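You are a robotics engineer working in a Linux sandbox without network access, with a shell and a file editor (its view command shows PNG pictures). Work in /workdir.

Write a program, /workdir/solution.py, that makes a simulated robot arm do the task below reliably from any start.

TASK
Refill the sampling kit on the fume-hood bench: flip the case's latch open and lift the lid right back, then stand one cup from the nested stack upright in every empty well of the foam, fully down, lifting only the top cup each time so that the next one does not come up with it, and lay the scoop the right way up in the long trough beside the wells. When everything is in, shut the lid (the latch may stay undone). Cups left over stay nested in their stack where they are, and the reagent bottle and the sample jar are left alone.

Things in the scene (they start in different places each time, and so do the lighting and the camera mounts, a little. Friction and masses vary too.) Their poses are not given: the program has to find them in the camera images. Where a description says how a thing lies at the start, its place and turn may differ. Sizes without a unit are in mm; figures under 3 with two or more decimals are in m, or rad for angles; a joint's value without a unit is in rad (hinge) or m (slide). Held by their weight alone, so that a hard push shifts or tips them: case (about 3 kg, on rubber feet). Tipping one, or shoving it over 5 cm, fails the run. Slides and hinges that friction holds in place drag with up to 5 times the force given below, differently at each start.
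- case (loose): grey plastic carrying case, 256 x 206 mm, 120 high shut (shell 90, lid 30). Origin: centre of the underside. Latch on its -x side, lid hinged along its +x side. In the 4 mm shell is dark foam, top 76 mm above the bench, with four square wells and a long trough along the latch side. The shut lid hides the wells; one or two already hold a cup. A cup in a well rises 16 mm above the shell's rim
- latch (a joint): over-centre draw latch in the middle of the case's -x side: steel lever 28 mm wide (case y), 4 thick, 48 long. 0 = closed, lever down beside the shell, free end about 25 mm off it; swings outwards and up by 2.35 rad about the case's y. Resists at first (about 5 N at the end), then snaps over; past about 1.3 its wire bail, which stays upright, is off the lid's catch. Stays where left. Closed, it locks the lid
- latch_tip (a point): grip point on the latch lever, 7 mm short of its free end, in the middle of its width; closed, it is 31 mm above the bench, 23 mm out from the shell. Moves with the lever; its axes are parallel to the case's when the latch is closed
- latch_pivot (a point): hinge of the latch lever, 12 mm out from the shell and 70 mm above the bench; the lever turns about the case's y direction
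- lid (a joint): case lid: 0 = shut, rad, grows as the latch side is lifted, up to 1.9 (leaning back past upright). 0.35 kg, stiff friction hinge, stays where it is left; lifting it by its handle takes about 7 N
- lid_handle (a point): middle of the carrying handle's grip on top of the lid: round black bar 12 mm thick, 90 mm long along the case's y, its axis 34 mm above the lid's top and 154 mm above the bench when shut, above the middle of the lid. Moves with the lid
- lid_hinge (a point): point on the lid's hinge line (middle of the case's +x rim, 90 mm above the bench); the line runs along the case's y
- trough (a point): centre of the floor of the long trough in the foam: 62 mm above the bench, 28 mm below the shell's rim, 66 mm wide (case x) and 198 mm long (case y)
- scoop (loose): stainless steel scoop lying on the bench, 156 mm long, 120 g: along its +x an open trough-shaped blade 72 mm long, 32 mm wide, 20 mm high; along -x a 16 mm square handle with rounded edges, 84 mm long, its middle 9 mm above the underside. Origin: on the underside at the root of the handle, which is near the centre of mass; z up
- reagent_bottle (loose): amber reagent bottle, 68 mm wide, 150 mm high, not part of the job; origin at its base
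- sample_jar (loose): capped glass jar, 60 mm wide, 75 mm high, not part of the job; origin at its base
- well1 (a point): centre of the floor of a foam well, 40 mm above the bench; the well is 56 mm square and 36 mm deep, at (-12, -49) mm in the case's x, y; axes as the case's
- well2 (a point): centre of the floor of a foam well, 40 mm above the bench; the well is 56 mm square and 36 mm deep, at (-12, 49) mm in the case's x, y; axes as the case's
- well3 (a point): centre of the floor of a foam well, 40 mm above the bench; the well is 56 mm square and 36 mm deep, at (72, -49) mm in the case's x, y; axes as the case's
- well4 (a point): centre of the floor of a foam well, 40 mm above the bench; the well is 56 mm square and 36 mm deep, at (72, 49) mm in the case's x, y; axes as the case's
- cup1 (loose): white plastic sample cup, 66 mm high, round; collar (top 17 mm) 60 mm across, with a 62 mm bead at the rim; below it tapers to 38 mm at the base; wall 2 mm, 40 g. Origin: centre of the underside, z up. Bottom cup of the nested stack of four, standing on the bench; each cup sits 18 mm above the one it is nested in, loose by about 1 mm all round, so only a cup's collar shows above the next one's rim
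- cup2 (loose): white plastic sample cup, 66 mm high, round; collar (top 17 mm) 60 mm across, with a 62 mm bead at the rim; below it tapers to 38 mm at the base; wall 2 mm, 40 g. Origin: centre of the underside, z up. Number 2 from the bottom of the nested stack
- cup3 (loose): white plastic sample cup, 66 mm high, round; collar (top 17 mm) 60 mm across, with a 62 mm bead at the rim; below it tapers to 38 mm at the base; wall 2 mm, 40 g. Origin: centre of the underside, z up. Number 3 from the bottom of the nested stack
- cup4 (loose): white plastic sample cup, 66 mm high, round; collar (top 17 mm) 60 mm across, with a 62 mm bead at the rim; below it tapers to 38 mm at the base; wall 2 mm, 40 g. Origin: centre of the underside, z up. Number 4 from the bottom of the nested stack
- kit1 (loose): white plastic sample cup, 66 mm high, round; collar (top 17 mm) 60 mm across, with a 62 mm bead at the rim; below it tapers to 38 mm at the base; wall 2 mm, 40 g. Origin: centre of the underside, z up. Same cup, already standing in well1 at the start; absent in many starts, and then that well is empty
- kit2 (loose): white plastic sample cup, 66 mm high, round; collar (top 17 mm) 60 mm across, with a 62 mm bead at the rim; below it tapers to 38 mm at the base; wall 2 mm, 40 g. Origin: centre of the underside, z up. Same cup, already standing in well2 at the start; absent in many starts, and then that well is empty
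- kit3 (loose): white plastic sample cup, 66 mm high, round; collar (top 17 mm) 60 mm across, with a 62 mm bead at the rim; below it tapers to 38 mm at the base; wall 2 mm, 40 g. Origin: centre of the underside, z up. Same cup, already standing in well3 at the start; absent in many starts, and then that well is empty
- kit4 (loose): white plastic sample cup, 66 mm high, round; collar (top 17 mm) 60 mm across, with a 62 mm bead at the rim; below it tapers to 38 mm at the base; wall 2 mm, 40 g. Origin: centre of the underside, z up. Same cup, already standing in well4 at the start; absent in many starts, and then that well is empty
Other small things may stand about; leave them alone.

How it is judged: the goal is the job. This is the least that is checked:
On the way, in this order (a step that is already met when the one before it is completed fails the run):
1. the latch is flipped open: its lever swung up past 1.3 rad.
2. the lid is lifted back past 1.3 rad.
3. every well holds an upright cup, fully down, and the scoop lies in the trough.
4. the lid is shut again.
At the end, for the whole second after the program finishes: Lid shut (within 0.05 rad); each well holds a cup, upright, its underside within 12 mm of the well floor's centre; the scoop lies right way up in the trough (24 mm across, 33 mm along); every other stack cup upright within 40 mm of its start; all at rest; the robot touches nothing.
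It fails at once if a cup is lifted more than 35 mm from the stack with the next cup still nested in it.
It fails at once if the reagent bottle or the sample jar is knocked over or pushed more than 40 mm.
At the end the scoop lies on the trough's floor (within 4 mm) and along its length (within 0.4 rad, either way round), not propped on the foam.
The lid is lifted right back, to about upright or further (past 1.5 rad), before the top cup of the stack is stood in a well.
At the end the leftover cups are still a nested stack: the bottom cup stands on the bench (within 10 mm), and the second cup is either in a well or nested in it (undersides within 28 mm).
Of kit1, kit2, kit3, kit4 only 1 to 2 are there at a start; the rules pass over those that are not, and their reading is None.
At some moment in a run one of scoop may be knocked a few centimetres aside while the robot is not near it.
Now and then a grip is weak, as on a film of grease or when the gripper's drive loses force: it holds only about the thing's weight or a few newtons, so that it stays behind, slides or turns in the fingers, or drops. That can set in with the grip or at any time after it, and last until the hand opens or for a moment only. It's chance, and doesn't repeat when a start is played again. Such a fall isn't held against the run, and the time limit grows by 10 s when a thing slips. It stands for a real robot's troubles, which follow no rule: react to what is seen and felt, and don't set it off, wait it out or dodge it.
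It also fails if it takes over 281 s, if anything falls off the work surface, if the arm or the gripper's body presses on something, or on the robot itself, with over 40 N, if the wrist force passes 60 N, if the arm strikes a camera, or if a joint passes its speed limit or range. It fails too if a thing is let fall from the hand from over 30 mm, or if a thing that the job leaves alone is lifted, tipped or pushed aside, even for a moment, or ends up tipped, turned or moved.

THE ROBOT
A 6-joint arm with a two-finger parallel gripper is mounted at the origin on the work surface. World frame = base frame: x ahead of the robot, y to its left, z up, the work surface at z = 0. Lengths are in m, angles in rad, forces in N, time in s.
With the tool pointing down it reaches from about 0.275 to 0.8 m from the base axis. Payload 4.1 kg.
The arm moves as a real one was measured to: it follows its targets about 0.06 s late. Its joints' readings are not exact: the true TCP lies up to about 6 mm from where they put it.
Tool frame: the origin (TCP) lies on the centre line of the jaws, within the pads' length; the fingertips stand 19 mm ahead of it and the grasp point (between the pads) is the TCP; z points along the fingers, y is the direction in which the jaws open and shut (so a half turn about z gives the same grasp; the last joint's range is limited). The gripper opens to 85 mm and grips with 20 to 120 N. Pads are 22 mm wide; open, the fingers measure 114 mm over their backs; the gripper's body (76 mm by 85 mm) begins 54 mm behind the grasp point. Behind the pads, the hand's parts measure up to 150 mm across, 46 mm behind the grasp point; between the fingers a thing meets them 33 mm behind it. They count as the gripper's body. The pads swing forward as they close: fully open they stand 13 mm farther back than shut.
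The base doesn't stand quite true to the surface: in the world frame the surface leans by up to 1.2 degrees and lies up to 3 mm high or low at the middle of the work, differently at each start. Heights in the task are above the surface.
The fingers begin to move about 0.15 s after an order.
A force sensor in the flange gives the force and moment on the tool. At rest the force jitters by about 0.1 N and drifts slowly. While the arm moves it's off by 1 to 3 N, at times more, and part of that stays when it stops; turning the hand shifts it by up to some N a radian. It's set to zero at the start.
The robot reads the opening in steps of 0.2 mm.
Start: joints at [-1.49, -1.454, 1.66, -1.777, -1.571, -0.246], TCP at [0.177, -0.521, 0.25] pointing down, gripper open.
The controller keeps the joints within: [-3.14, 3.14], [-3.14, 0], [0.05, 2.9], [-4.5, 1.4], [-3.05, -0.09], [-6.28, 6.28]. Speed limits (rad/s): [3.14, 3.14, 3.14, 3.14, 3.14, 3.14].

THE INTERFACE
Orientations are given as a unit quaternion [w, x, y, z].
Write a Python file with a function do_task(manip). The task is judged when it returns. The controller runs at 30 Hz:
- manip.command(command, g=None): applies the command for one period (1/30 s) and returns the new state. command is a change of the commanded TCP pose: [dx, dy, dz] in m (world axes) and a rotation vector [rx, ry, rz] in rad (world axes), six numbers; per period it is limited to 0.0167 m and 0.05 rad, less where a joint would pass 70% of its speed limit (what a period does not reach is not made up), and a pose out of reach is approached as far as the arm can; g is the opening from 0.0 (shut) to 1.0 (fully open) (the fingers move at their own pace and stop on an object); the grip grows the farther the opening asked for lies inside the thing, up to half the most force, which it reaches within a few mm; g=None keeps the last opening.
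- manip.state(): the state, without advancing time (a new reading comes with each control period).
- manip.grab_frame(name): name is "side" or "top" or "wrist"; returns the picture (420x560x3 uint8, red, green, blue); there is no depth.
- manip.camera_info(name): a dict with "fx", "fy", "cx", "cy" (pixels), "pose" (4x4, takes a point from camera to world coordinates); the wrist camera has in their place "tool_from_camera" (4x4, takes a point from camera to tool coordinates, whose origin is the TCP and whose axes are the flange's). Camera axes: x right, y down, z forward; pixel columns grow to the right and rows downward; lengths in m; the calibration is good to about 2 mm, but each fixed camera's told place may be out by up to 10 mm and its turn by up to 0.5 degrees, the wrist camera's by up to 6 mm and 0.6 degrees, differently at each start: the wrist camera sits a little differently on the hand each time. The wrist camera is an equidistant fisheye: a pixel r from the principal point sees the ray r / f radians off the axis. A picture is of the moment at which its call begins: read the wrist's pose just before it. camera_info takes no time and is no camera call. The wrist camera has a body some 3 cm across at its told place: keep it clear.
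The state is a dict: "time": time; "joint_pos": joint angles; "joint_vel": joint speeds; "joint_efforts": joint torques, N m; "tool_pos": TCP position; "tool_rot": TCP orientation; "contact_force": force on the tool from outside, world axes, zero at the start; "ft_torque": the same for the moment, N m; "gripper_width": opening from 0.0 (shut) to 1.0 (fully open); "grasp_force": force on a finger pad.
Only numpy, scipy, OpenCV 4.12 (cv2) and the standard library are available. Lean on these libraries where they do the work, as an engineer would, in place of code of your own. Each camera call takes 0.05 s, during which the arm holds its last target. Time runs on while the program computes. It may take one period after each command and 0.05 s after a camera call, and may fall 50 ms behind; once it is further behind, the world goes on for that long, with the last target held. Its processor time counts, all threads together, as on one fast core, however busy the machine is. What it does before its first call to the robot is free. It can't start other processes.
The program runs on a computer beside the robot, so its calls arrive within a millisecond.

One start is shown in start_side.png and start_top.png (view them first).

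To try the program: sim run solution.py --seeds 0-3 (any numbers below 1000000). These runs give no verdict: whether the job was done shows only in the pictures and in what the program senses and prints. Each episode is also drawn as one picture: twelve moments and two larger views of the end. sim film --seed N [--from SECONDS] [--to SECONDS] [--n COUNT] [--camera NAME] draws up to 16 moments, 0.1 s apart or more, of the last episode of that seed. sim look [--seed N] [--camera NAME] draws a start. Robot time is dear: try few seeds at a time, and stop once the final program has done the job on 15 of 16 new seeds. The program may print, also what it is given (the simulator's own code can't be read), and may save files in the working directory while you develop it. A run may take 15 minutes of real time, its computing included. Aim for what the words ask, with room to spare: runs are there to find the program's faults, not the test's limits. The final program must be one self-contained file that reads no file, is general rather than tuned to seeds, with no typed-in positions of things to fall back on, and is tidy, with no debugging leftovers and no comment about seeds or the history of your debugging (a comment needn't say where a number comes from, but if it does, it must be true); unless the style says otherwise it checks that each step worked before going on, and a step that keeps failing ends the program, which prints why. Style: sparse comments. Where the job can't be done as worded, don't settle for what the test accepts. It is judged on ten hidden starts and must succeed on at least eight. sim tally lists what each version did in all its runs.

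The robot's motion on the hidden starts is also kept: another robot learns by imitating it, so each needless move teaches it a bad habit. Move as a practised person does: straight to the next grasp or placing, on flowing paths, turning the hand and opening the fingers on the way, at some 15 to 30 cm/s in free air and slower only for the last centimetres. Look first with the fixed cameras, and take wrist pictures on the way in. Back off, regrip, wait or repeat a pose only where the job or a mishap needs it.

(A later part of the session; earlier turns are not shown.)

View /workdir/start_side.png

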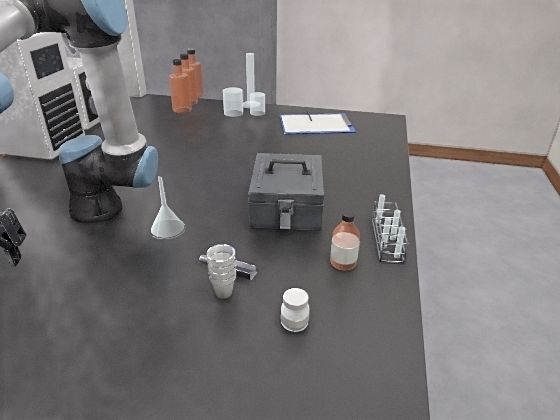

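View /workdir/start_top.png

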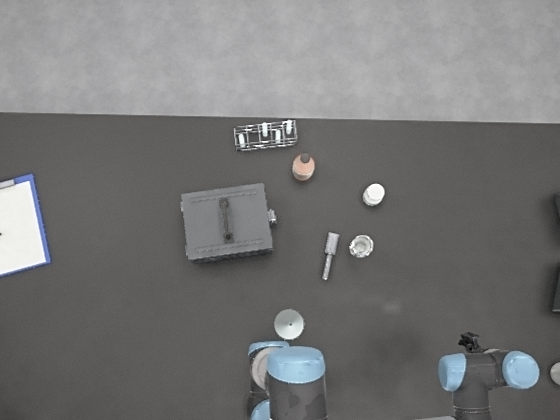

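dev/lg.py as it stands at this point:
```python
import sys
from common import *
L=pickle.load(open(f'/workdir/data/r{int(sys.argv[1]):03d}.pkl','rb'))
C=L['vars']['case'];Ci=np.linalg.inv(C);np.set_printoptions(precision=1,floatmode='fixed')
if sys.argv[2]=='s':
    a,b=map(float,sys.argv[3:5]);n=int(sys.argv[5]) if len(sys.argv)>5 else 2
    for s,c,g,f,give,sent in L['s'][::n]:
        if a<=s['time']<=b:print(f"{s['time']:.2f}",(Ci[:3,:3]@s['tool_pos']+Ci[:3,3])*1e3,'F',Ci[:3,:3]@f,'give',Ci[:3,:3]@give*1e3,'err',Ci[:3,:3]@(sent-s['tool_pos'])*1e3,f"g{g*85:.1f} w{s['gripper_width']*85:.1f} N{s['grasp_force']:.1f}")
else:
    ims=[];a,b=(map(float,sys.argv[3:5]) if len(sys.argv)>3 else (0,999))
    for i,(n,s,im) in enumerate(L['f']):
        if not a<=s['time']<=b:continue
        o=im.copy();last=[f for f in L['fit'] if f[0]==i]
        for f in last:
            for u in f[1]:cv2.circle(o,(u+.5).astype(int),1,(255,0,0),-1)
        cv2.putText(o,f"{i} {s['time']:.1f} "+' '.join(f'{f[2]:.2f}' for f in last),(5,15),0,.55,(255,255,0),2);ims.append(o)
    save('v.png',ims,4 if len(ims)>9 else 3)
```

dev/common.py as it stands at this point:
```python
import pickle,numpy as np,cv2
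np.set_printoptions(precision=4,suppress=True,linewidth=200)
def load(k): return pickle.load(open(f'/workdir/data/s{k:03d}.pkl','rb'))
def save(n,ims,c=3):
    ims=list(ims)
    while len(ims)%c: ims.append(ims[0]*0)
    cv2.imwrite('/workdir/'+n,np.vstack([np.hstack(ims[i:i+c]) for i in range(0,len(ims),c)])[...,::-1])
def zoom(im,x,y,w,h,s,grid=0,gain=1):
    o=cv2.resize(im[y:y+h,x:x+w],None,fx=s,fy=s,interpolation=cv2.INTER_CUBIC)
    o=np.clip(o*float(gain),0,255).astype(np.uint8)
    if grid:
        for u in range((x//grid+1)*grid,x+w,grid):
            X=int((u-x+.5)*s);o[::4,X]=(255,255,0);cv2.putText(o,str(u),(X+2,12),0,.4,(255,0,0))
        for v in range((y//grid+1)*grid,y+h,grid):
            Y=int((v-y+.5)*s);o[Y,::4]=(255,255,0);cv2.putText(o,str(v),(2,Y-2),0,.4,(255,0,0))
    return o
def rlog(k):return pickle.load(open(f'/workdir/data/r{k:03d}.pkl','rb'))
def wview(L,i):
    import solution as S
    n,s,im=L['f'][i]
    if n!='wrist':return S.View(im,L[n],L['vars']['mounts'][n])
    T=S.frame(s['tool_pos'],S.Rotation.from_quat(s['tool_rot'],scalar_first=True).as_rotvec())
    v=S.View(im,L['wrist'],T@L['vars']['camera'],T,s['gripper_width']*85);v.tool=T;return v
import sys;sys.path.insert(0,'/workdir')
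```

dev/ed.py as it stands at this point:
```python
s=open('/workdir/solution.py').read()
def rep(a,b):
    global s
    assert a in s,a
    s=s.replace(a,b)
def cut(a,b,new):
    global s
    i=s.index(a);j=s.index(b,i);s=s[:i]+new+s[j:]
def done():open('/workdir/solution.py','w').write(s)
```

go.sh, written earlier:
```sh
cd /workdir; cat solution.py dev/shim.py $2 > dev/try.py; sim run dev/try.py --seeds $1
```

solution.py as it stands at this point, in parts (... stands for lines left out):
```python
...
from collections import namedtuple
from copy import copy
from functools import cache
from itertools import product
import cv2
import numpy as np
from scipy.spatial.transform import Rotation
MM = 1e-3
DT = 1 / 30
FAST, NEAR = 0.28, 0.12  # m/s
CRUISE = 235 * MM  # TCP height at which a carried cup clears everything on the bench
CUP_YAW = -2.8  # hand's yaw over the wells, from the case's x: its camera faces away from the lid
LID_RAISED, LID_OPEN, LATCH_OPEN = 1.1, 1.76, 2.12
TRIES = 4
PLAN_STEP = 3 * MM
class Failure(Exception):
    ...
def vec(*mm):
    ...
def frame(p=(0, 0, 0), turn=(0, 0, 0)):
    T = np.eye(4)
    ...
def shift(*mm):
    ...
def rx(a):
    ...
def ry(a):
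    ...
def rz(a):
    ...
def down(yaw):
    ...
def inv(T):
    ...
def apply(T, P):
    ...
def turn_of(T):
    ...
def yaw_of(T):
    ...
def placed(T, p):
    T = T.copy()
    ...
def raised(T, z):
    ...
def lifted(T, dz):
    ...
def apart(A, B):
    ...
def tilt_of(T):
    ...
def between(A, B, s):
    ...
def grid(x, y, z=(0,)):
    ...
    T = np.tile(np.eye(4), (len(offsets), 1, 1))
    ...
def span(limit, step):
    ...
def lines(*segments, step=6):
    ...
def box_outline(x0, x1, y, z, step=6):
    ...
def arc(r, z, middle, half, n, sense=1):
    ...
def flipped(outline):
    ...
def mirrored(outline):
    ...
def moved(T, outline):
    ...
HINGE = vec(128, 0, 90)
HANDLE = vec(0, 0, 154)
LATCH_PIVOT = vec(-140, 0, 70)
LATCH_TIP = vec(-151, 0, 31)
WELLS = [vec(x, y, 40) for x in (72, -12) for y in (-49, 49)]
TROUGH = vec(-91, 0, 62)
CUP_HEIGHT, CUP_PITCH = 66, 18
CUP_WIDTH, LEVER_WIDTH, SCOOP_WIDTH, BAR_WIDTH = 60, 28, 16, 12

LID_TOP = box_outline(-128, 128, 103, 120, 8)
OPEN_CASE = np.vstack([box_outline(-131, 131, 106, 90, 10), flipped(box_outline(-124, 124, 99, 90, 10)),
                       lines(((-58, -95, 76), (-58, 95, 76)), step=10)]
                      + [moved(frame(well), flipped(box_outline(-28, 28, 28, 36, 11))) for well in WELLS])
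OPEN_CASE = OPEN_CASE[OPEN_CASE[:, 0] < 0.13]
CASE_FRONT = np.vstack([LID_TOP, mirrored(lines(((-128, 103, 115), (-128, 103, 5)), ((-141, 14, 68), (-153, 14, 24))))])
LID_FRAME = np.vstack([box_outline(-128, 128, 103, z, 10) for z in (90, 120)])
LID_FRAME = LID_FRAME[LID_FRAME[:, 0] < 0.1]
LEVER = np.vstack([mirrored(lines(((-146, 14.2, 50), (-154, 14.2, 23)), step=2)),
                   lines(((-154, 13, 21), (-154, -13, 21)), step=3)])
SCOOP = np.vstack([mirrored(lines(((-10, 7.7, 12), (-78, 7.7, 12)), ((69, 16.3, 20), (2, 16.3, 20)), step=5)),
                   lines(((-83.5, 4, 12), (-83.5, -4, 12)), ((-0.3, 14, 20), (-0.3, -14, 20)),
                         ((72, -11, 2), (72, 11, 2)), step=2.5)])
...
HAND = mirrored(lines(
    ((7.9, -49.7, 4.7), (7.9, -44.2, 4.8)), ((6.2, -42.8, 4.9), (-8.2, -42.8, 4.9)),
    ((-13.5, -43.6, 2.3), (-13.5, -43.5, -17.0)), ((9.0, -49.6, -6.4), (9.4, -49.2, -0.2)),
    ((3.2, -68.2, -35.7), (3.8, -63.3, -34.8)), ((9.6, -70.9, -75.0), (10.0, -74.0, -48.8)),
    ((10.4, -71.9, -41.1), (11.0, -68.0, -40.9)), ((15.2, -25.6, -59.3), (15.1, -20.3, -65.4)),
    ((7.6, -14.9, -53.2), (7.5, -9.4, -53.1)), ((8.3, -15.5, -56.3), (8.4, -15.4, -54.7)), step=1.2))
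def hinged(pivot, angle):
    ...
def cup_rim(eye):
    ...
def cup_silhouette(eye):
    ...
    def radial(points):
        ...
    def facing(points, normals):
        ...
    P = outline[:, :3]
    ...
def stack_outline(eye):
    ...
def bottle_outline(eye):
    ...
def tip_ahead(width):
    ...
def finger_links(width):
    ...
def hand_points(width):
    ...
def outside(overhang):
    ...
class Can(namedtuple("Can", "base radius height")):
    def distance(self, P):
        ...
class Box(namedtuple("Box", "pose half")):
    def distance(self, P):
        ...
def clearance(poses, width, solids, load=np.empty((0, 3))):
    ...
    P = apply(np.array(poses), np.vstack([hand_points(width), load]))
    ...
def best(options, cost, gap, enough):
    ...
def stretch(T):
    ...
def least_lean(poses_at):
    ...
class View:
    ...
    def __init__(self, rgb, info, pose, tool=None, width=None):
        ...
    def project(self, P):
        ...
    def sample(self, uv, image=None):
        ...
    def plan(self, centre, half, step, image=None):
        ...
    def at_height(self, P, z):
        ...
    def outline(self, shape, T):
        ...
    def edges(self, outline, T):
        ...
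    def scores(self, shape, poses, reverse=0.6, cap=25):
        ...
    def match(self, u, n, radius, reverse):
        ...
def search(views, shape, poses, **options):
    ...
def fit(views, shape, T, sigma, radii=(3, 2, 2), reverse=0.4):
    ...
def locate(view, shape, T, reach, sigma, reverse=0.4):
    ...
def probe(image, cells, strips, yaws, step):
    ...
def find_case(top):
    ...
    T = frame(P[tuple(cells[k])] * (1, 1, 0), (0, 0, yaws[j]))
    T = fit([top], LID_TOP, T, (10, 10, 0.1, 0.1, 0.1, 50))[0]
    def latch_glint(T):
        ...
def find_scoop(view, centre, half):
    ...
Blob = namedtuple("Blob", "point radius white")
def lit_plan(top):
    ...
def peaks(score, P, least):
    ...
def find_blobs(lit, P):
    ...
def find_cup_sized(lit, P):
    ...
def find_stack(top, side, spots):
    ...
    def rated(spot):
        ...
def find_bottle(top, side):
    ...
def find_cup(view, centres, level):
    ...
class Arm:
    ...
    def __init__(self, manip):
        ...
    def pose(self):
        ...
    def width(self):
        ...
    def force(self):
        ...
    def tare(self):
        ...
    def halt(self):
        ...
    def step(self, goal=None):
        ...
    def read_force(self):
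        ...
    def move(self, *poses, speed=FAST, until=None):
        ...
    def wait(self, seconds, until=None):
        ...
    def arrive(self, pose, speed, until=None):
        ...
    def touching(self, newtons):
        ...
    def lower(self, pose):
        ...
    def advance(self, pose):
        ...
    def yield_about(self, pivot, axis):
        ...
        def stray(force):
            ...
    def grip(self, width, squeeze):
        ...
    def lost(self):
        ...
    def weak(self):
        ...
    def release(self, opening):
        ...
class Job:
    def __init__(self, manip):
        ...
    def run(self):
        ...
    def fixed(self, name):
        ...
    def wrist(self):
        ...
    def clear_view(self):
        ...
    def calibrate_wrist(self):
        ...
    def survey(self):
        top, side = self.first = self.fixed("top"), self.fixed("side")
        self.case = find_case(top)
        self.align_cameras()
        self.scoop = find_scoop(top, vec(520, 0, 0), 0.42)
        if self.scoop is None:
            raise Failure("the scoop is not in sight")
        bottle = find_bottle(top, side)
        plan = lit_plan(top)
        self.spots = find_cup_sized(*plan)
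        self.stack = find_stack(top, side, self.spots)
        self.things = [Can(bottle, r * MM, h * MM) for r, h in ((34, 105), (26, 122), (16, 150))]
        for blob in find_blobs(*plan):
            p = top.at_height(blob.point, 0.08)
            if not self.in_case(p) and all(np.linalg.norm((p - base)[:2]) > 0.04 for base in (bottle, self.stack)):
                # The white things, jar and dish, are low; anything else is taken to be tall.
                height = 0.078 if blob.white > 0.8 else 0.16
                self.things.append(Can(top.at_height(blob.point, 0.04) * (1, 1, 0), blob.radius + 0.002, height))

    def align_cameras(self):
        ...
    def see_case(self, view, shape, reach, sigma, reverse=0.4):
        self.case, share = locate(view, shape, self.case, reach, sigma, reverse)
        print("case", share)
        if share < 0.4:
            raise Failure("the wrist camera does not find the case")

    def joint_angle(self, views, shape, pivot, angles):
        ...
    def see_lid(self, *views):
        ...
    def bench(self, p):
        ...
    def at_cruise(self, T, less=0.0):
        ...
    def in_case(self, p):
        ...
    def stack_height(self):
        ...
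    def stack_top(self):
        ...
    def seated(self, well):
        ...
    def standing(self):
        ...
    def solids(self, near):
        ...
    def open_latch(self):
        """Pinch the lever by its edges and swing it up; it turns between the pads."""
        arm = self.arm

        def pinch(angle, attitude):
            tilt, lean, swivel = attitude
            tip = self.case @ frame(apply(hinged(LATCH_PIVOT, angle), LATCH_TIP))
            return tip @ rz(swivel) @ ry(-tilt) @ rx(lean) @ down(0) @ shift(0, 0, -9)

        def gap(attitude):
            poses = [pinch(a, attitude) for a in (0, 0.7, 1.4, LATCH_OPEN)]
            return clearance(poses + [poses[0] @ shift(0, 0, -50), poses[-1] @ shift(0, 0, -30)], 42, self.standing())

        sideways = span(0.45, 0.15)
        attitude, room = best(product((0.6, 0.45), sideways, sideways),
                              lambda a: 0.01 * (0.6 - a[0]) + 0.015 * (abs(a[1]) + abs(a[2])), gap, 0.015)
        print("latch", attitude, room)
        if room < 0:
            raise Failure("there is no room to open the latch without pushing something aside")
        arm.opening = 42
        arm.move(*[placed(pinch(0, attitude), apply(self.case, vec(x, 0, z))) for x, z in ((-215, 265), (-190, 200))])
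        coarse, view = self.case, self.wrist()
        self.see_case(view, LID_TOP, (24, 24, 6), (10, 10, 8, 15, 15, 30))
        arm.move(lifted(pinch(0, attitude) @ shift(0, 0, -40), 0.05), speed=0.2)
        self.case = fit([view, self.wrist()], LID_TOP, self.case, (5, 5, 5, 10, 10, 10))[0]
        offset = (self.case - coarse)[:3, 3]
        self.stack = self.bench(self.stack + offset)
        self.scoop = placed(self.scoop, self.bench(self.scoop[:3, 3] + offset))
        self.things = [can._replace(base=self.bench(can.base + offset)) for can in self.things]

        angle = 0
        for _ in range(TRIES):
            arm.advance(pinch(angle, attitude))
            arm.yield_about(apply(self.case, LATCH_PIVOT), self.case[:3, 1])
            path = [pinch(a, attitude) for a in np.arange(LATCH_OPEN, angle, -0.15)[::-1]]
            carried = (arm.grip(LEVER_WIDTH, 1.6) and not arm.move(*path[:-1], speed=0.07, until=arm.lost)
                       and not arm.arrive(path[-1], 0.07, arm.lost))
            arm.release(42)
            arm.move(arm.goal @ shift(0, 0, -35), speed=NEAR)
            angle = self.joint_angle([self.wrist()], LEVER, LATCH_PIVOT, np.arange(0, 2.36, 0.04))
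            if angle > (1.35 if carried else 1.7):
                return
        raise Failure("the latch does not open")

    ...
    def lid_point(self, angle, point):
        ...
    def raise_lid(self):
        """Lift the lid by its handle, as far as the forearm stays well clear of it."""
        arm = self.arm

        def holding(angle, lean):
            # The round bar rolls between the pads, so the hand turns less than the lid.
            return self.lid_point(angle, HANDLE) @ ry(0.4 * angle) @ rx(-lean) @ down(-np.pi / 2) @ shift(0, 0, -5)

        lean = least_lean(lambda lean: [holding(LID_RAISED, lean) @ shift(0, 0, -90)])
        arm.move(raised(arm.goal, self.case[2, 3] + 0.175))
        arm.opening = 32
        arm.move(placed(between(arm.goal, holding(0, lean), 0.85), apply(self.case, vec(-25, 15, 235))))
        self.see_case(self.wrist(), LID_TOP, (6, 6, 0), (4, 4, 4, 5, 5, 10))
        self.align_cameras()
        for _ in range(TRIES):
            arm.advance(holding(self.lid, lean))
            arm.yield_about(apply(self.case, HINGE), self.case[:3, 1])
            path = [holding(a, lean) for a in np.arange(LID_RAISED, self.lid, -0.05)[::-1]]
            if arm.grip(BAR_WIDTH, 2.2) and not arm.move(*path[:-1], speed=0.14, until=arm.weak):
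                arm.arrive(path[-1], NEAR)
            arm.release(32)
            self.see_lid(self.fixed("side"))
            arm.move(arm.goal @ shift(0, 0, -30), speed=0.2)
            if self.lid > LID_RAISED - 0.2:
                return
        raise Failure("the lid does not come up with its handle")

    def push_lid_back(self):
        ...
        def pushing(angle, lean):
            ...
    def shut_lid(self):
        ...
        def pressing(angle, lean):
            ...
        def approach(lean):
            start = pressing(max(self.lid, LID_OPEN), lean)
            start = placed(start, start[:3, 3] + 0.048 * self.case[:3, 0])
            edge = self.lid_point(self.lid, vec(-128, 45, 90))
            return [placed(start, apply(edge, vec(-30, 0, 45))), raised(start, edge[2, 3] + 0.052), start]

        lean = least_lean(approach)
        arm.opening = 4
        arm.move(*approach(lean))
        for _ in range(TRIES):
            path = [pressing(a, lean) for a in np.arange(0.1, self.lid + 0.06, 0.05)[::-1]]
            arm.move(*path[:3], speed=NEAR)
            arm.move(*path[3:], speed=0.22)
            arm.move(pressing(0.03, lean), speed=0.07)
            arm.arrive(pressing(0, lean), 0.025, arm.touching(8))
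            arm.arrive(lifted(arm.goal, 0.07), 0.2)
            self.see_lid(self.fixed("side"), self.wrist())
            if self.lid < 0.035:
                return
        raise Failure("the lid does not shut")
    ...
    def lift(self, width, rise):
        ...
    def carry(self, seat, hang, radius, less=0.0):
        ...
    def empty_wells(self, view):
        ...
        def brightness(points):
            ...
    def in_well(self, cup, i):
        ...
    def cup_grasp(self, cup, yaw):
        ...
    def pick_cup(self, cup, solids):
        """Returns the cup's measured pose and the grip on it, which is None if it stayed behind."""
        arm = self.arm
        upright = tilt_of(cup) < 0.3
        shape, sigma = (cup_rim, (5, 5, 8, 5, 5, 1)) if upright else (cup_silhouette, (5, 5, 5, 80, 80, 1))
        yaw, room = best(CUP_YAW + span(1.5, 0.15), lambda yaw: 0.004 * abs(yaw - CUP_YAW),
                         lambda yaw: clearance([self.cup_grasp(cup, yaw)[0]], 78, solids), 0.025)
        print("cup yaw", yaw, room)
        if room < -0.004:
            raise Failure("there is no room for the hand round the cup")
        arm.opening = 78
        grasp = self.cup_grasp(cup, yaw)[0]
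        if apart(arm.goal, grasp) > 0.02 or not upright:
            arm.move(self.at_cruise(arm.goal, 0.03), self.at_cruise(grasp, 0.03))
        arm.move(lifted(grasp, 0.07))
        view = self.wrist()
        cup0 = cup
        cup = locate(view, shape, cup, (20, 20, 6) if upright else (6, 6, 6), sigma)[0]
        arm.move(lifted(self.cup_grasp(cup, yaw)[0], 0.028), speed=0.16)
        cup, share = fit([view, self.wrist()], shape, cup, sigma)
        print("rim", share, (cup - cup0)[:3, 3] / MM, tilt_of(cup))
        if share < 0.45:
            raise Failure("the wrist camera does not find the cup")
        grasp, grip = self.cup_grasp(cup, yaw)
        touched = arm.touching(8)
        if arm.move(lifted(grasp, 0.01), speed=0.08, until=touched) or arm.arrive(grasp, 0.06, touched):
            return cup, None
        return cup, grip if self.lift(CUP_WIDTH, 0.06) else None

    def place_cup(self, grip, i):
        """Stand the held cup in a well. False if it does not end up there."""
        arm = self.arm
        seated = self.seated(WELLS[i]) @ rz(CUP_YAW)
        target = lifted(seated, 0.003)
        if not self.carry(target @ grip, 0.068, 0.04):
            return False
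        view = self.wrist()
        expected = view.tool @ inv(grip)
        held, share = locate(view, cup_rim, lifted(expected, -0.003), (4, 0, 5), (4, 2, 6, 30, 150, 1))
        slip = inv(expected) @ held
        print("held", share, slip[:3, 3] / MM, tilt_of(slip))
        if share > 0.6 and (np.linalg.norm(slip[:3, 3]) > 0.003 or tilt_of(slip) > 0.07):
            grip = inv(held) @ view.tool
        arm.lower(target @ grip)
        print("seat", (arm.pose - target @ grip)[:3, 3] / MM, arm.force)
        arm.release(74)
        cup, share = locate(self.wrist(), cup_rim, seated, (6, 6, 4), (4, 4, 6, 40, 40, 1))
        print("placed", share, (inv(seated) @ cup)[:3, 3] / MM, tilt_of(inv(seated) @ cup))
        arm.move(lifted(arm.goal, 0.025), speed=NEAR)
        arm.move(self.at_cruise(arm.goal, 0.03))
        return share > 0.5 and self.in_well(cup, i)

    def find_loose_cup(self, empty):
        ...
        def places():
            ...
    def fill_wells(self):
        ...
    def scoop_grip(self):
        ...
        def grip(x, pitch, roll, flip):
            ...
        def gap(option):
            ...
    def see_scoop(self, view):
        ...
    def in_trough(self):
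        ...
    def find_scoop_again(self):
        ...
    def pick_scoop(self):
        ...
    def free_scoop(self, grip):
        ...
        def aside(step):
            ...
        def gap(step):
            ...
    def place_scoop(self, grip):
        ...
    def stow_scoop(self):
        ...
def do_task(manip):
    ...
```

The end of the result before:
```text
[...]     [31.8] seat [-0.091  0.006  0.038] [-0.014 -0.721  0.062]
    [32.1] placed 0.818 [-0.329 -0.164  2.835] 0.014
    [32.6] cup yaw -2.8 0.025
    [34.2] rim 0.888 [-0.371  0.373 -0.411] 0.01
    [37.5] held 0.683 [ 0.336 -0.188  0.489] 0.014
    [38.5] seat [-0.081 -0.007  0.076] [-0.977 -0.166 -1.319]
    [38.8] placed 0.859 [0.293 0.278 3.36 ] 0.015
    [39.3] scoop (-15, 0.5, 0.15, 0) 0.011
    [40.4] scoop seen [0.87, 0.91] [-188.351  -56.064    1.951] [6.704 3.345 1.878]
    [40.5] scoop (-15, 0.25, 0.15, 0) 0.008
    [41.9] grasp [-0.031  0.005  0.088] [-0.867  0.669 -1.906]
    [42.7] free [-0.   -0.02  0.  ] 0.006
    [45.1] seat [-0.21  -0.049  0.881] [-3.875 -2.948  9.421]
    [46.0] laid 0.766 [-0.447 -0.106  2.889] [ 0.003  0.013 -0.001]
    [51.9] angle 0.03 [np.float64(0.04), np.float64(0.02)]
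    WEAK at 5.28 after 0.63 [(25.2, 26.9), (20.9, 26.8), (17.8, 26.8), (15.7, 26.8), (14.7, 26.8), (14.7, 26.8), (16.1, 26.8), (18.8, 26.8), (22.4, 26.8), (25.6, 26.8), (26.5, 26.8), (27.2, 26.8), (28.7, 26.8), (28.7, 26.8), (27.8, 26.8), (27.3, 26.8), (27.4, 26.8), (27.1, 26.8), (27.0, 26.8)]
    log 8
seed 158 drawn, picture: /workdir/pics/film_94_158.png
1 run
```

```bash
cd /workdir/dev; python3 lg.py 8 s 4.6 9.6 3 | cut -c1-56,112-; python3 lg.py 8 s 50.6 51.6 2;python3 lg.py 7 s 42.4 43.1 2; python3 -c "
from common import *
from solution import *
L=rlog(8);ims=[]
for i,(n,s,im) in enumerate(L['f']):
    if 6<s['time']<10 or s['time']>40:ims.append(im)
save('v.png',ims,3)
for k in(2,3,4,6,7,8):
  L=rlog(k);C=L['vars']['case'];A=np.arange(-.05,.2,.005)
  for i in(-1,-2):
    v=wview(L,len(L['f'])+i);print(k,L['f'][i][0],A[v.scores(LID_TOP,np.array([C@hinged(HINGE,a) for a in A])).argmax()].round(3),end='; ')
"
```

View /workdir/v.png

```text
4.68 [-165.2   -3.2   39.4] F [-3.3 10.5 17.2] give [0.0
4.78 [-165.2   -3.1   39.6] F [-2.8  7.0  8.4] give [0.1
4.88 [-165.5   -3.0   39.7] F [-1.6  5.1  5.7] give [0.1
4.98 [-167.4   -2.9   40.4] F [3.5 3.3 0.3] give [0.1 0.
5.08 [-171.8   -3.0   42.1] F [ 3.7 -0.6 -9.8] give [0.1
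5.18 [-177.1   -3.1   44.9] F [  2.7  -2.7 -14.9] give [
5.28 [-182.3   -3.1   48.6] F [  0.5  -1.1 -13.5] give [
5.38 [-186.7   -3.1   53.2] F [ -3.9  -2.2 -10.3] give [
5.48 [-190.4   -3.3   58.5] F [-5.6 -3.6 -9.4] give [-0.
5.58 [-193.0   -3.3   64.0] F [-4.8 -3.9 -8.0] give [-0.
5.68 [-194.8   -3.3   69.7] F [-5.6 -3.4 -9.1] give [-0.
5.78 [-195.7   -3.1   75.6] F [ -5.5  -2.9 -11.6] give [
5.88 [-195.3   -3.0   81.4] F [ -4.4  -2.1 -13.7] give [
5.98 [-194.0   -2.8   87.2] F [ -0.3  -1.9 -14.5] give [
6.08 [-192.3   -2.9   93.0] F [ -4.3  -1.7 -13.3] give [
6.18 [-190.0   -2.9   98.4] F [ -7.2  -2.3 -11.9] give [
6.28 [-186.9   -2.9  103.2] F [ -9.0  -0.4 -11.3] give [
6.38 [-184.4   -2.9  106.3] F [ -8.7  -0.3 -10.2] give [
6.48 [-183.6   -2.9  107.2] F [ -9.3  -0.9 -10.5] give [
6.58 [-183.6   -2.9  107.2] F [ -9.8  -1.2 -10.7] give [
6.68 [-182.7   -3.0  107.7] F [ 0.2 -0.5 -0.0] give [-0.
6.78 [-182.7   -3.2  108.3] F [-0.0  0.4 -0.7] give [-0.
6.88 [-184.2   -4.5  111.8] F [ 0.6  0.7 -1.4] give [-0.
7.03 [-189.0   -8.1  121.5] F [-0.0  0.7 -1.2] give [-0.
7.13 [-192.9  -10.6  128.1] F [ 0.2 -0.2 -0.2] give [-0.
7.23 [-198.4  -13.2  128.3] F [0.3 0.8 1.6] give [-0.3  
7.33 [-203.6  -13.7  116.2] F [-0.4 -0.8  1.7] give [-0.
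7.43 [-205.7  -12.4  100.9] F [-0.3 -0.3 -0.7] give [-0.
7.53 [-203.2   -9.8   89.3] F [-0.4 -0.2 -0.1] give [-0.
7.63 [-199.4   -7.1   81.3] F [ 0.5 -0.5  0.2] give [-0.
7.73 [-196.6   -5.3   75.9] F [0.6 0.3 0.3] give [-0.1  
7.83 [-194.9   -4.1   72.3] F [ 0.0  0.1 -0.2] give [-0.
7.93 [-194.2   -3.6   70.8] F [ 0.0  0.4 -0.6] give [-0.
8.03 [-194.1   -3.6   70.7] F [-0.3 -0.0  0.2] give [-0.
8.13 [-194.1   -3.6   70.7] F [-0.1 -0.0  0.0] give [-0.
8.23 [-194.1   -3.4   70.7] F [-0.6  3.0  0.1] give [-0.
8.33 [-194.2   -3.5   70.7] F [-0.4  1.4  0.2] give [-0.
8.43 [-194.1   -3.4   70.7] F [-0.1  1.2 -0.5] give [-0.
8.53 [-194.4   -3.4   71.9] F [-1.8  1.2 -2.5] give [-0.
8.63 [-195.1   -3.3   75.7] F [-6.5  0.7 -6.3] give [-0.
8.73 [-195.4   -3.4   81.4] F [-9.6 -0.4 -8.0] give [-0.
8.83 [-194.6   -3.4   87.3] F [-9.8 -0.5 -7.8] give [-0.
8.93 [-192.7   -3.4   93.1] F [-7.9 -1.8 -8.7] give [-0.
9.03 [-190.1   -3.4   98.6] F [-10.9  -1.8  -6.0] give [
9.13 [-187.0   -3.4  103.4] F [-10.5  -0.3  -4.9] give [
9.23 [-184.6   -3.4  106.6] F [-11.7   0.3  -1.2] give [
9.33 [-183.8   -3.4  107.7] F [-12.1   0.2  -0.8] give [
9.43 [-183.8   -3.4  107.8] F [-11.9  -0.1  -1.2] give [
9.53 [-182.8   -3.4  107.9] F [ 0.3 -0.1  0.5] give [-0.
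50.65 [-99.0  45.1 159.3] F [ 0.4 -0.0  0.1] give [0.0 0.0 0.0] err [-0.5 -0.1 -1.3] g4.0 w4.1 N1.0
50.72 [-100.2   45.0  153.9] F [ 0.1  0.3 -0.7] give [0.0 0.0 0.0] err [-0.4 -0.0 -1.0] g4.0 w4.1 N1.0
50.78 [-101.0   45.0  149.7] F [-0.1 -0.2 -0.1] give [0.0 0.0 0.0] err [-0.4 -0.0 -0.8] g4.0 w4.1 N1.0
50.85 [-101.6   45.0  146.5] F [-0.6 -0.2  0.1] give [0.0 0.0 0.0] err [-0.3 -0.0 -0.6] g4.0 w4.1 N1.0
50.92 [-102.1   45.0  144.2] F [-1.0  0.8  0.2] give [0.0 0.0 0.0] err [-0.2  0.0 -0.5] g4.0 w4.1 N1.0
50.98 [-102.3   45.0  142.4] F [-0.6 -0.3  0.1] give [0.0 0.0 0.0] err [-0.2  0.0 -0.4] g4.0 w4.1 N1.0
51.05 [-102.6   45.0  141.0] F [-0.7  0.6  0.1] give [0.0 0.0 0.0] err [-0.2  0.0 -0.4] g4.0 w4.1 N1.1
51.12 [-102.7   44.9  140.2] F [0.1 2.0 5.6] give [0.0 0.0 0.0] err [-0.2  0.1 -0.5] g4.0 w4.1 N8.6
51.18 [-102.7   44.8  140.2] F [ 2.4  8.5 18.2] give [0.0 0.0 0.0] err [-0.2  0.2 -0.8] g4.0 w4.1 N8.5
51.25 [-102.7   45.0  140.7] F [1.2 4.6 7.2] give [0.0 0.0 0.0] err [-0.2  0.0 -0.1] g4.0 w4.1 N0.0
51.32 [-102.9   45.2  143.9] F [-2.7  0.2 -3.1] give [0.0 0.0 0.0] err [-0.1 -0.2  1.1] g4.0 w4.1 N0.0
51.38 [-102.9   45.3  151.2] F [-2.8  0.2 -4.0] give [0.0 0.0 0.0] err [-0.1 -0.2  2.2] g4.0 w4.1 N0.0
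51.45 [-103.0   45.4  162.0] F [-2.9 -1.1 -3.4] give [0.0 0.0 0.0] err [-0.1 -0.2  2.9] g4.0 w4.1 N0.0
51.52 [-103.1   45.3  174.6] F [-3.1 -1.0 -2.2] give [0.0 0.0 0.0] err [-0.0 -0.0  2.9] g4.0 w4.1 N0.0
51.58 [-103.3   45.3  187.2] F [-1.4  1.0 -1.5] give [0.0 0.0 0.0] err [0.0 0.1 2.7] g4.0 w4.1 N0.0
42.44 [-101.9   44.9  145.3] F [-0.9 -0.6  0.8] give [0.0 0.0 0.0] err [-0.3  0.1 -0.6] g4.0 w4.1 N1.0
42.51 [-102.2   44.9  143.3] F [-0.8 -0.3  0.3] give [0.0 0.0 0.0] err [-0.3  0.1 -0.5] g4.0 w4.1 N1.0
42.58 [-102.4   44.9  141.8] F [-0.4 -0.3  1.1] give [0.0 0.0 0.0] err [-0.2  0.1 -0.4] g4.0 w4.1 N1.0
42.64 [-102.6   44.9  140.5] F [-0.7 -0.6  0.8] give [0.0 0.0 0.0] err [-0.2  0.1 -0.4] g4.0 w4.1 N1.0
42.71 [-102.7   44.9  139.6] F [-0.9 -0.5  1.0] give [0.0 0.0 0.0] err [-0.2  0.1 -0.3] g4.0 w4.1 N1.0
42.77 [-102.8   44.9  139.3] F [-0.7 -0.1  0.9] give [0.0 0.0 0.0] err [-0.2  0.1 -0.2] g4.0 w4.1 N2.6
42.84 [-102.8   44.9  139.3] F [-0.3  1.3  3.9] give [0.0 0.0 0.0] err [-0.2  0.1 -0.3] g4.0 w4.1 N1.4
42.91 [-102.9   45.1  140.0] F [-3.1 -0.5 -1.7] give [0.0 0.0 0.0] err [-0.0 -0.1  0.2] g4.0 w4.1 N0.0
42.98 [-102.9   45.2  143.4] F [-3.1 -0.7 -2.6] give [0.0 0.0 0.0] err [-0.0 -0.2  1.2] g4.0 w4.1 N0.0
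43.04 [-102.8   45.3  150.8] F [-3.0 -0.5 -2.5] give [0.0 0.0 0.0] err [ 0.0 -0.3  2.2] g4.0 w4.1 N0.0
2 side -0.005; 2 wrist -0.05; 3 side 0.005; 3 wrist -0.05; 4 side -0.01; 4 wrist -0.05; 6 side 0.005; 6 wrist -0.05; 7 wrist -0.035; 7 side -0.0; 8 wrist -0.02; 8 side 0.04;
```

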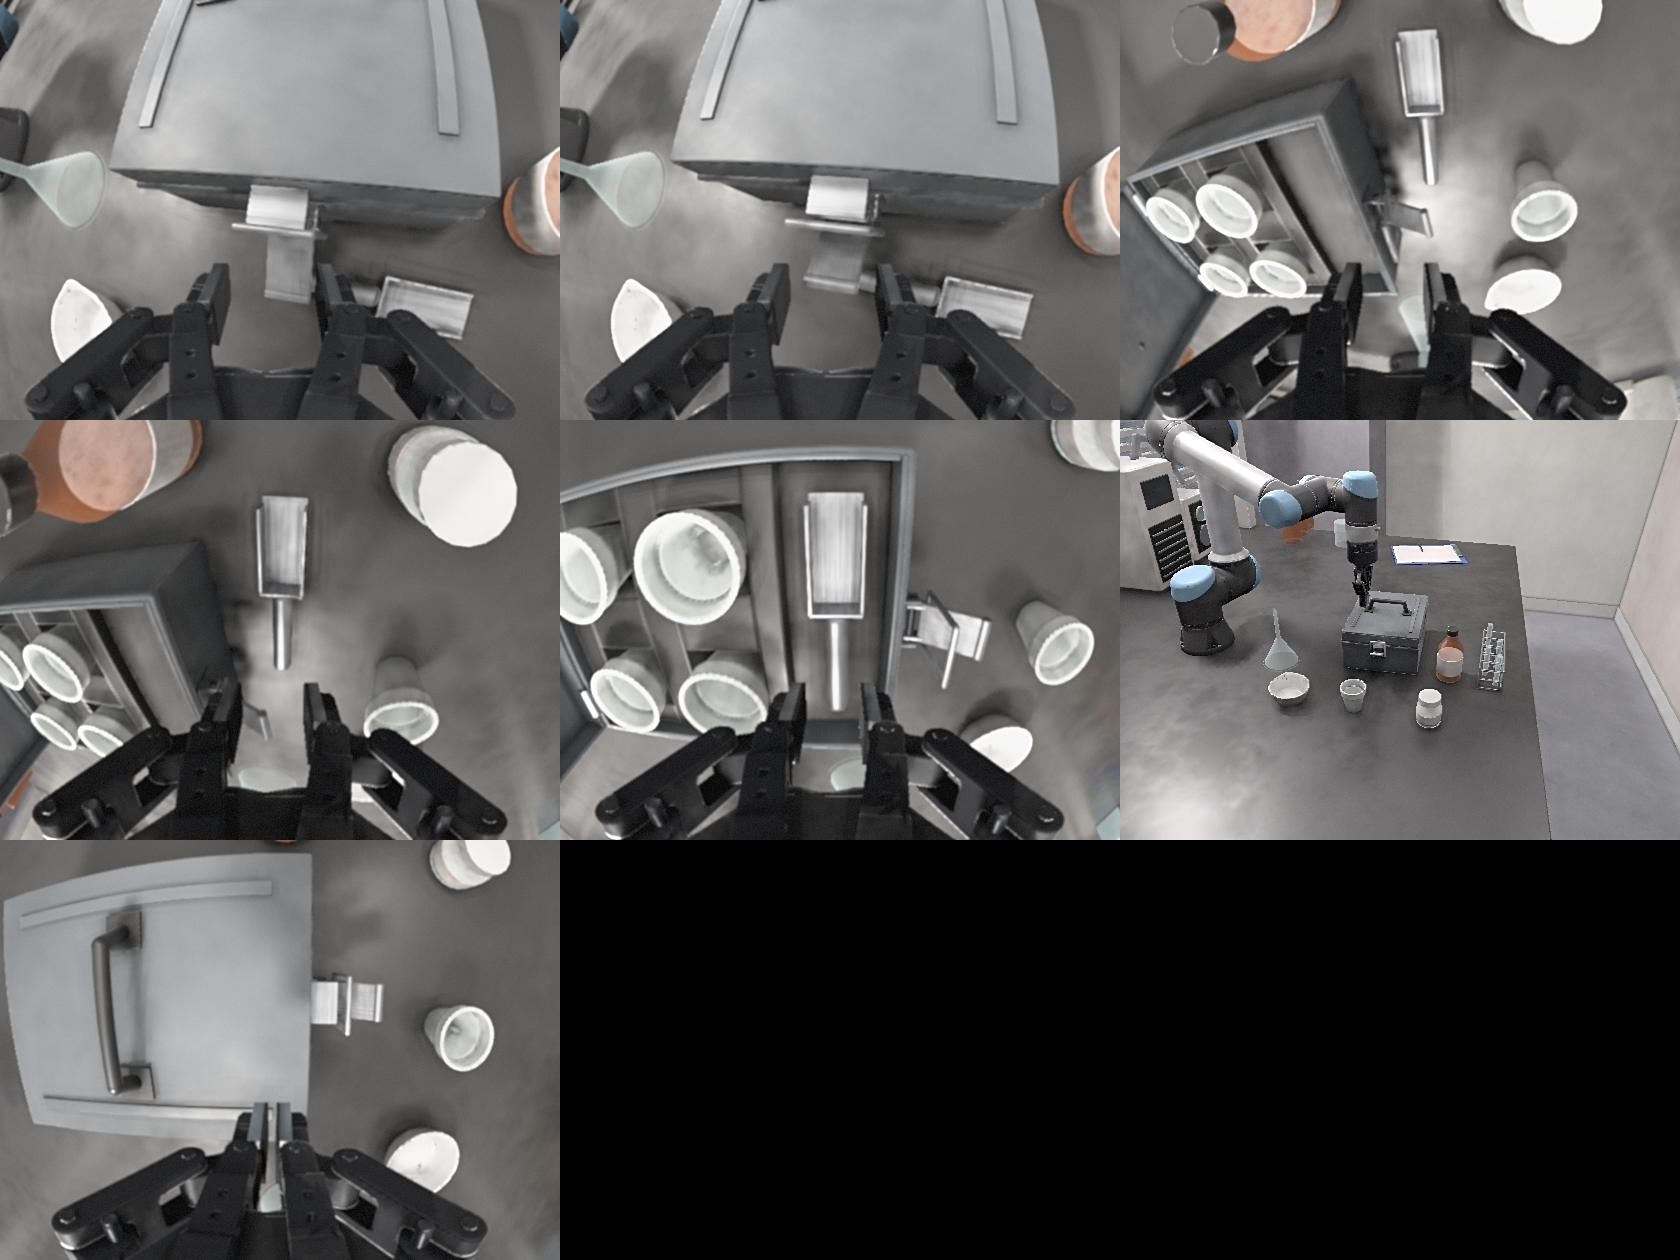

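```bash
cd /workdir/dev; python3 - <<'E'
from ed import *
rep("LID_TOP = box_outline(-128, 128, 103, 120, 8)","LID_TOP = box_outline(-127.5, 127.5, 102.6, 120, 8)")
rep("sideways = span(0.45, 0.15)","sideways = (0, -0.15, 0.15, -0.3, 0.3)")
rep("0.015 * (abs(a[1]) + abs(a[2])), gap, 0.015)","0.03 * (abs(a[1]) + abs(a[2])), gap, 0.013)")
rep("""(6, 6, 0), (4, 4, 4, 5, 5, 10))
        self.align_cameras()
""","""(8, 8, 0), (4, 4, 4, 5, 5, 15))
""")
rep("""        offset = (self.case - coarse)[:3, 3]
""","""        self.align_cameras()
        offset = (self.case - coarse)[:3, 3]
""")
rep("""            angle = self.joint_angle([self.wrist()], LEVER""","""            view = self.wrist()
            self.see_case(view, LID_TOP, (8, 8, 0), (4, 4, 0.5, 1, 1, 15))
            angle = self.joint_angle([view], LEVER""")
rep("""            self.see_lid(self.fixed("side"), self.wrist())
            if self.lid < 0.035:
                return
""","""            view = self.wrist()
            lid, share = locate(view, LID_TOP, self.case, (12, 12, 0), (6, 6, 6, 3, 50, 15))
            print("shut", share, turn_of(inv(self.case) @ lid), (inv(self.case) @ lid)[:3, 3] / MM)
            if share > 0.5 and turn_of(inv(self.case) @ lid)[1] < 0.025:
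                return
            self.see_lid(view, self.fixed("side"))
""")
rep("""        self.case, share = locate(view, shape, self.case, reach, sigma, reverse)
        print("case", share)
""","""        old = self.case
        self.case, share = locate(view, shape, self.case, reach, sigma, reverse)
        print("case", share, (inv(old) @ self.case)[:3, 3] / MM, turn_of(inv(old) @ self.case) / MM)
""")
done()
E
cat > fault.py <<'E'

# (width, nth grip of that width, seconds after grip, kind)
_cmd=_W.command;_F={'t':None,'w':None,'n':{},'on':None}
def _fc(s,c,g=None):
    a=_LOG['job'].arm;st=s.m.state();t=st['time'];closing=a.opening<a.held
    if closing and _F['t'] is None and st['grasp_force']>8:_F['t']=t;_F['n'][a.held]=_F['n'].get(a.held,0)+1
    if not closing:_F['t']=None;_F['on']=None
    if _F['t'] is not None:
        for w,n,dt,kind in FAULTS:
            if w==a.held and n==_F['n'].get(w) and t-_F['t']>dt and not _F['on']:_F['on']=kind;print('FAULT',w,kind)
    if _F['on']=='drop':g=(a.held+1.5)/85
    r=_cmd(s,c,g)
    if _F['on']=='weak':r=dict(r);r['grasp_force']=min(r['grasp_force'],2.)
    return r
_W.command=_fc
E
cat > gof.sh <<'E'
cd /workdir; (cat dev/fault.py; echo "FAULTS=$2") > dev/f_.py; dev/go.sh $1 dev/f_.py | grep -v 'cup yaw\|^    WEAK'
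E
chmod +x gof.sh; ./gof.sh 5 "[(28,1,.2,'drop'),(12,1,.7,'drop'),(60,1,1.5,'weak'),(60,2,1.5,'drop'),(16,1,.9,'weak')]"
```

```text
seed 5: ran (65.86 s, 0.34 s of it while the program computed)
  peaks (forces smoothed over 0.04 s; joint_speed as a share of its limit): {'wrist_N': 14.03, 'joint_speed': 0.58}
  printed:
    [0.3] stack [92, 47] 1
    [0.3] latch (0.6, 0, 0) 0.013
    [2.8] case 1.0 [5.104 1.977 2.899] [ -1.689 -16.115  28.123]
    [4.8] FAULT 28 drop
    [5.5] case 1.0 [-0.08  -0.314 -0.233] [ 0.022 -0.086 -2.782]
    [5.5] angle 0.0 [np.float64(0.0)]
    [8.9] case 0.903 [-1.143  0.567  0.129] [ 0.015  0.038 -0.727]
    [8.9] angle 1.84 [np.float64(1.84)]
    [10.2] case 0.931 [0.505 0.845 0.27 ] [1.454 0.778 3.447]
    [12.2] FAULT 12 drop
    [12.6] angle 0.43 [np.float64(0.43)]
    [15.4] angle 1.07 [np.float64(1.07)]
    [19.0] angle 1.75 [np.float64(1.75)]
    [19.8] case 0.829 [ 1.615 -0.696 -0.581] [0.13  0.866 2.9  ]
    [19.8] wells [0.666 1.842 0.66  0.705]
    [21.9] rim 0.961 [ 6.668 -4.026  2.662] 0.016
    [24.4] FAULT 60 weak
    [24.4] WEAK IN FLIGHT
    [26.8] loose [(np.float64(0.88), np.float64(0.01)), (np.float64(0.57), np.float64(0.66)), (np.float64(0.83), np.float64(0.6)), (np.float64(0.58), np.float64(0.62)), (np.float64(0.49), np.float64(0.68))]
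    [26.8] found 0.882 [-242.853  142.162   70.636] 0.01
    [27.5] rim 0.875 [ 0.157  0.285 -1.788] 0.01
    [30.0] FAULT 60 drop
    [30.2] WEAK IN FLIGHT
    [31.3] held 0.887 [ 0.469 -0.239 -0.84 ] 0.008
    [32.3] seat [-0.037  0.033  0.14 ] [-1.887 -0.136  3.423]
    [32.6] placed 0.923 [ 0.229 -0.506  2.221] 0.009
    [35.5] rim 0.901 [-0.218  0.433 -0.89 ] 0.016
    [39.3] held 0.852 [ 0.171 -0.128  0.223] 0.005
    [40.4] seat [-0.1    0.017  0.016] [-0.483 -0.096 -0.6  ]
    [40.6] placed 0.892 [-2.054  0.319  1.958] 0.023
    [43.3] rim 0.914 [-0.071  0.026  0.479] 0.015
    [47.0] held 0.852 [ 0.601 -0.175 -0.583] 0.007
    [48.0] seat [-0.102  0.001  0.046] [-0.062 -0.394 -0.179]
    [48.3] placed 0.921 [0.163 0.077 2.659] 0.013
    [48.8] scoop (-15, 0, 0, 0) 0.013
    [50.8] scoop seen [0.12, 0.97] [-259.61   -90.365    0.874] [ 71.123 -17.185   0.782]
    [50.8] scoop (-15, 0, 0, 3.141592653589793) 0.013
    [54.1] grasp [-0.086  0.036  0.052] [ 0.156  0.152 -1.532]
    [54.8] free [0. 0. 0.] 0.006
    [55.3] FAULT 16 weak
    [55.3] WEAK IN FLIGHT
    [57.6] seat [-0.15   0.029 -0.05 ] [ 0.626 -1.414 -1.068]
    [58.5] laid 0.828 [ 1.682 -0.383 -0.643] [ 0.005 -0.02  -0.015]
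    [64.4] shut 0.989 [ 0.001  0.002 -0.003] [-1.664  2.295  1.182]
    log 9
seed 5 drawn, picture: /workdir/pics/film_95_5.png
1 run
```

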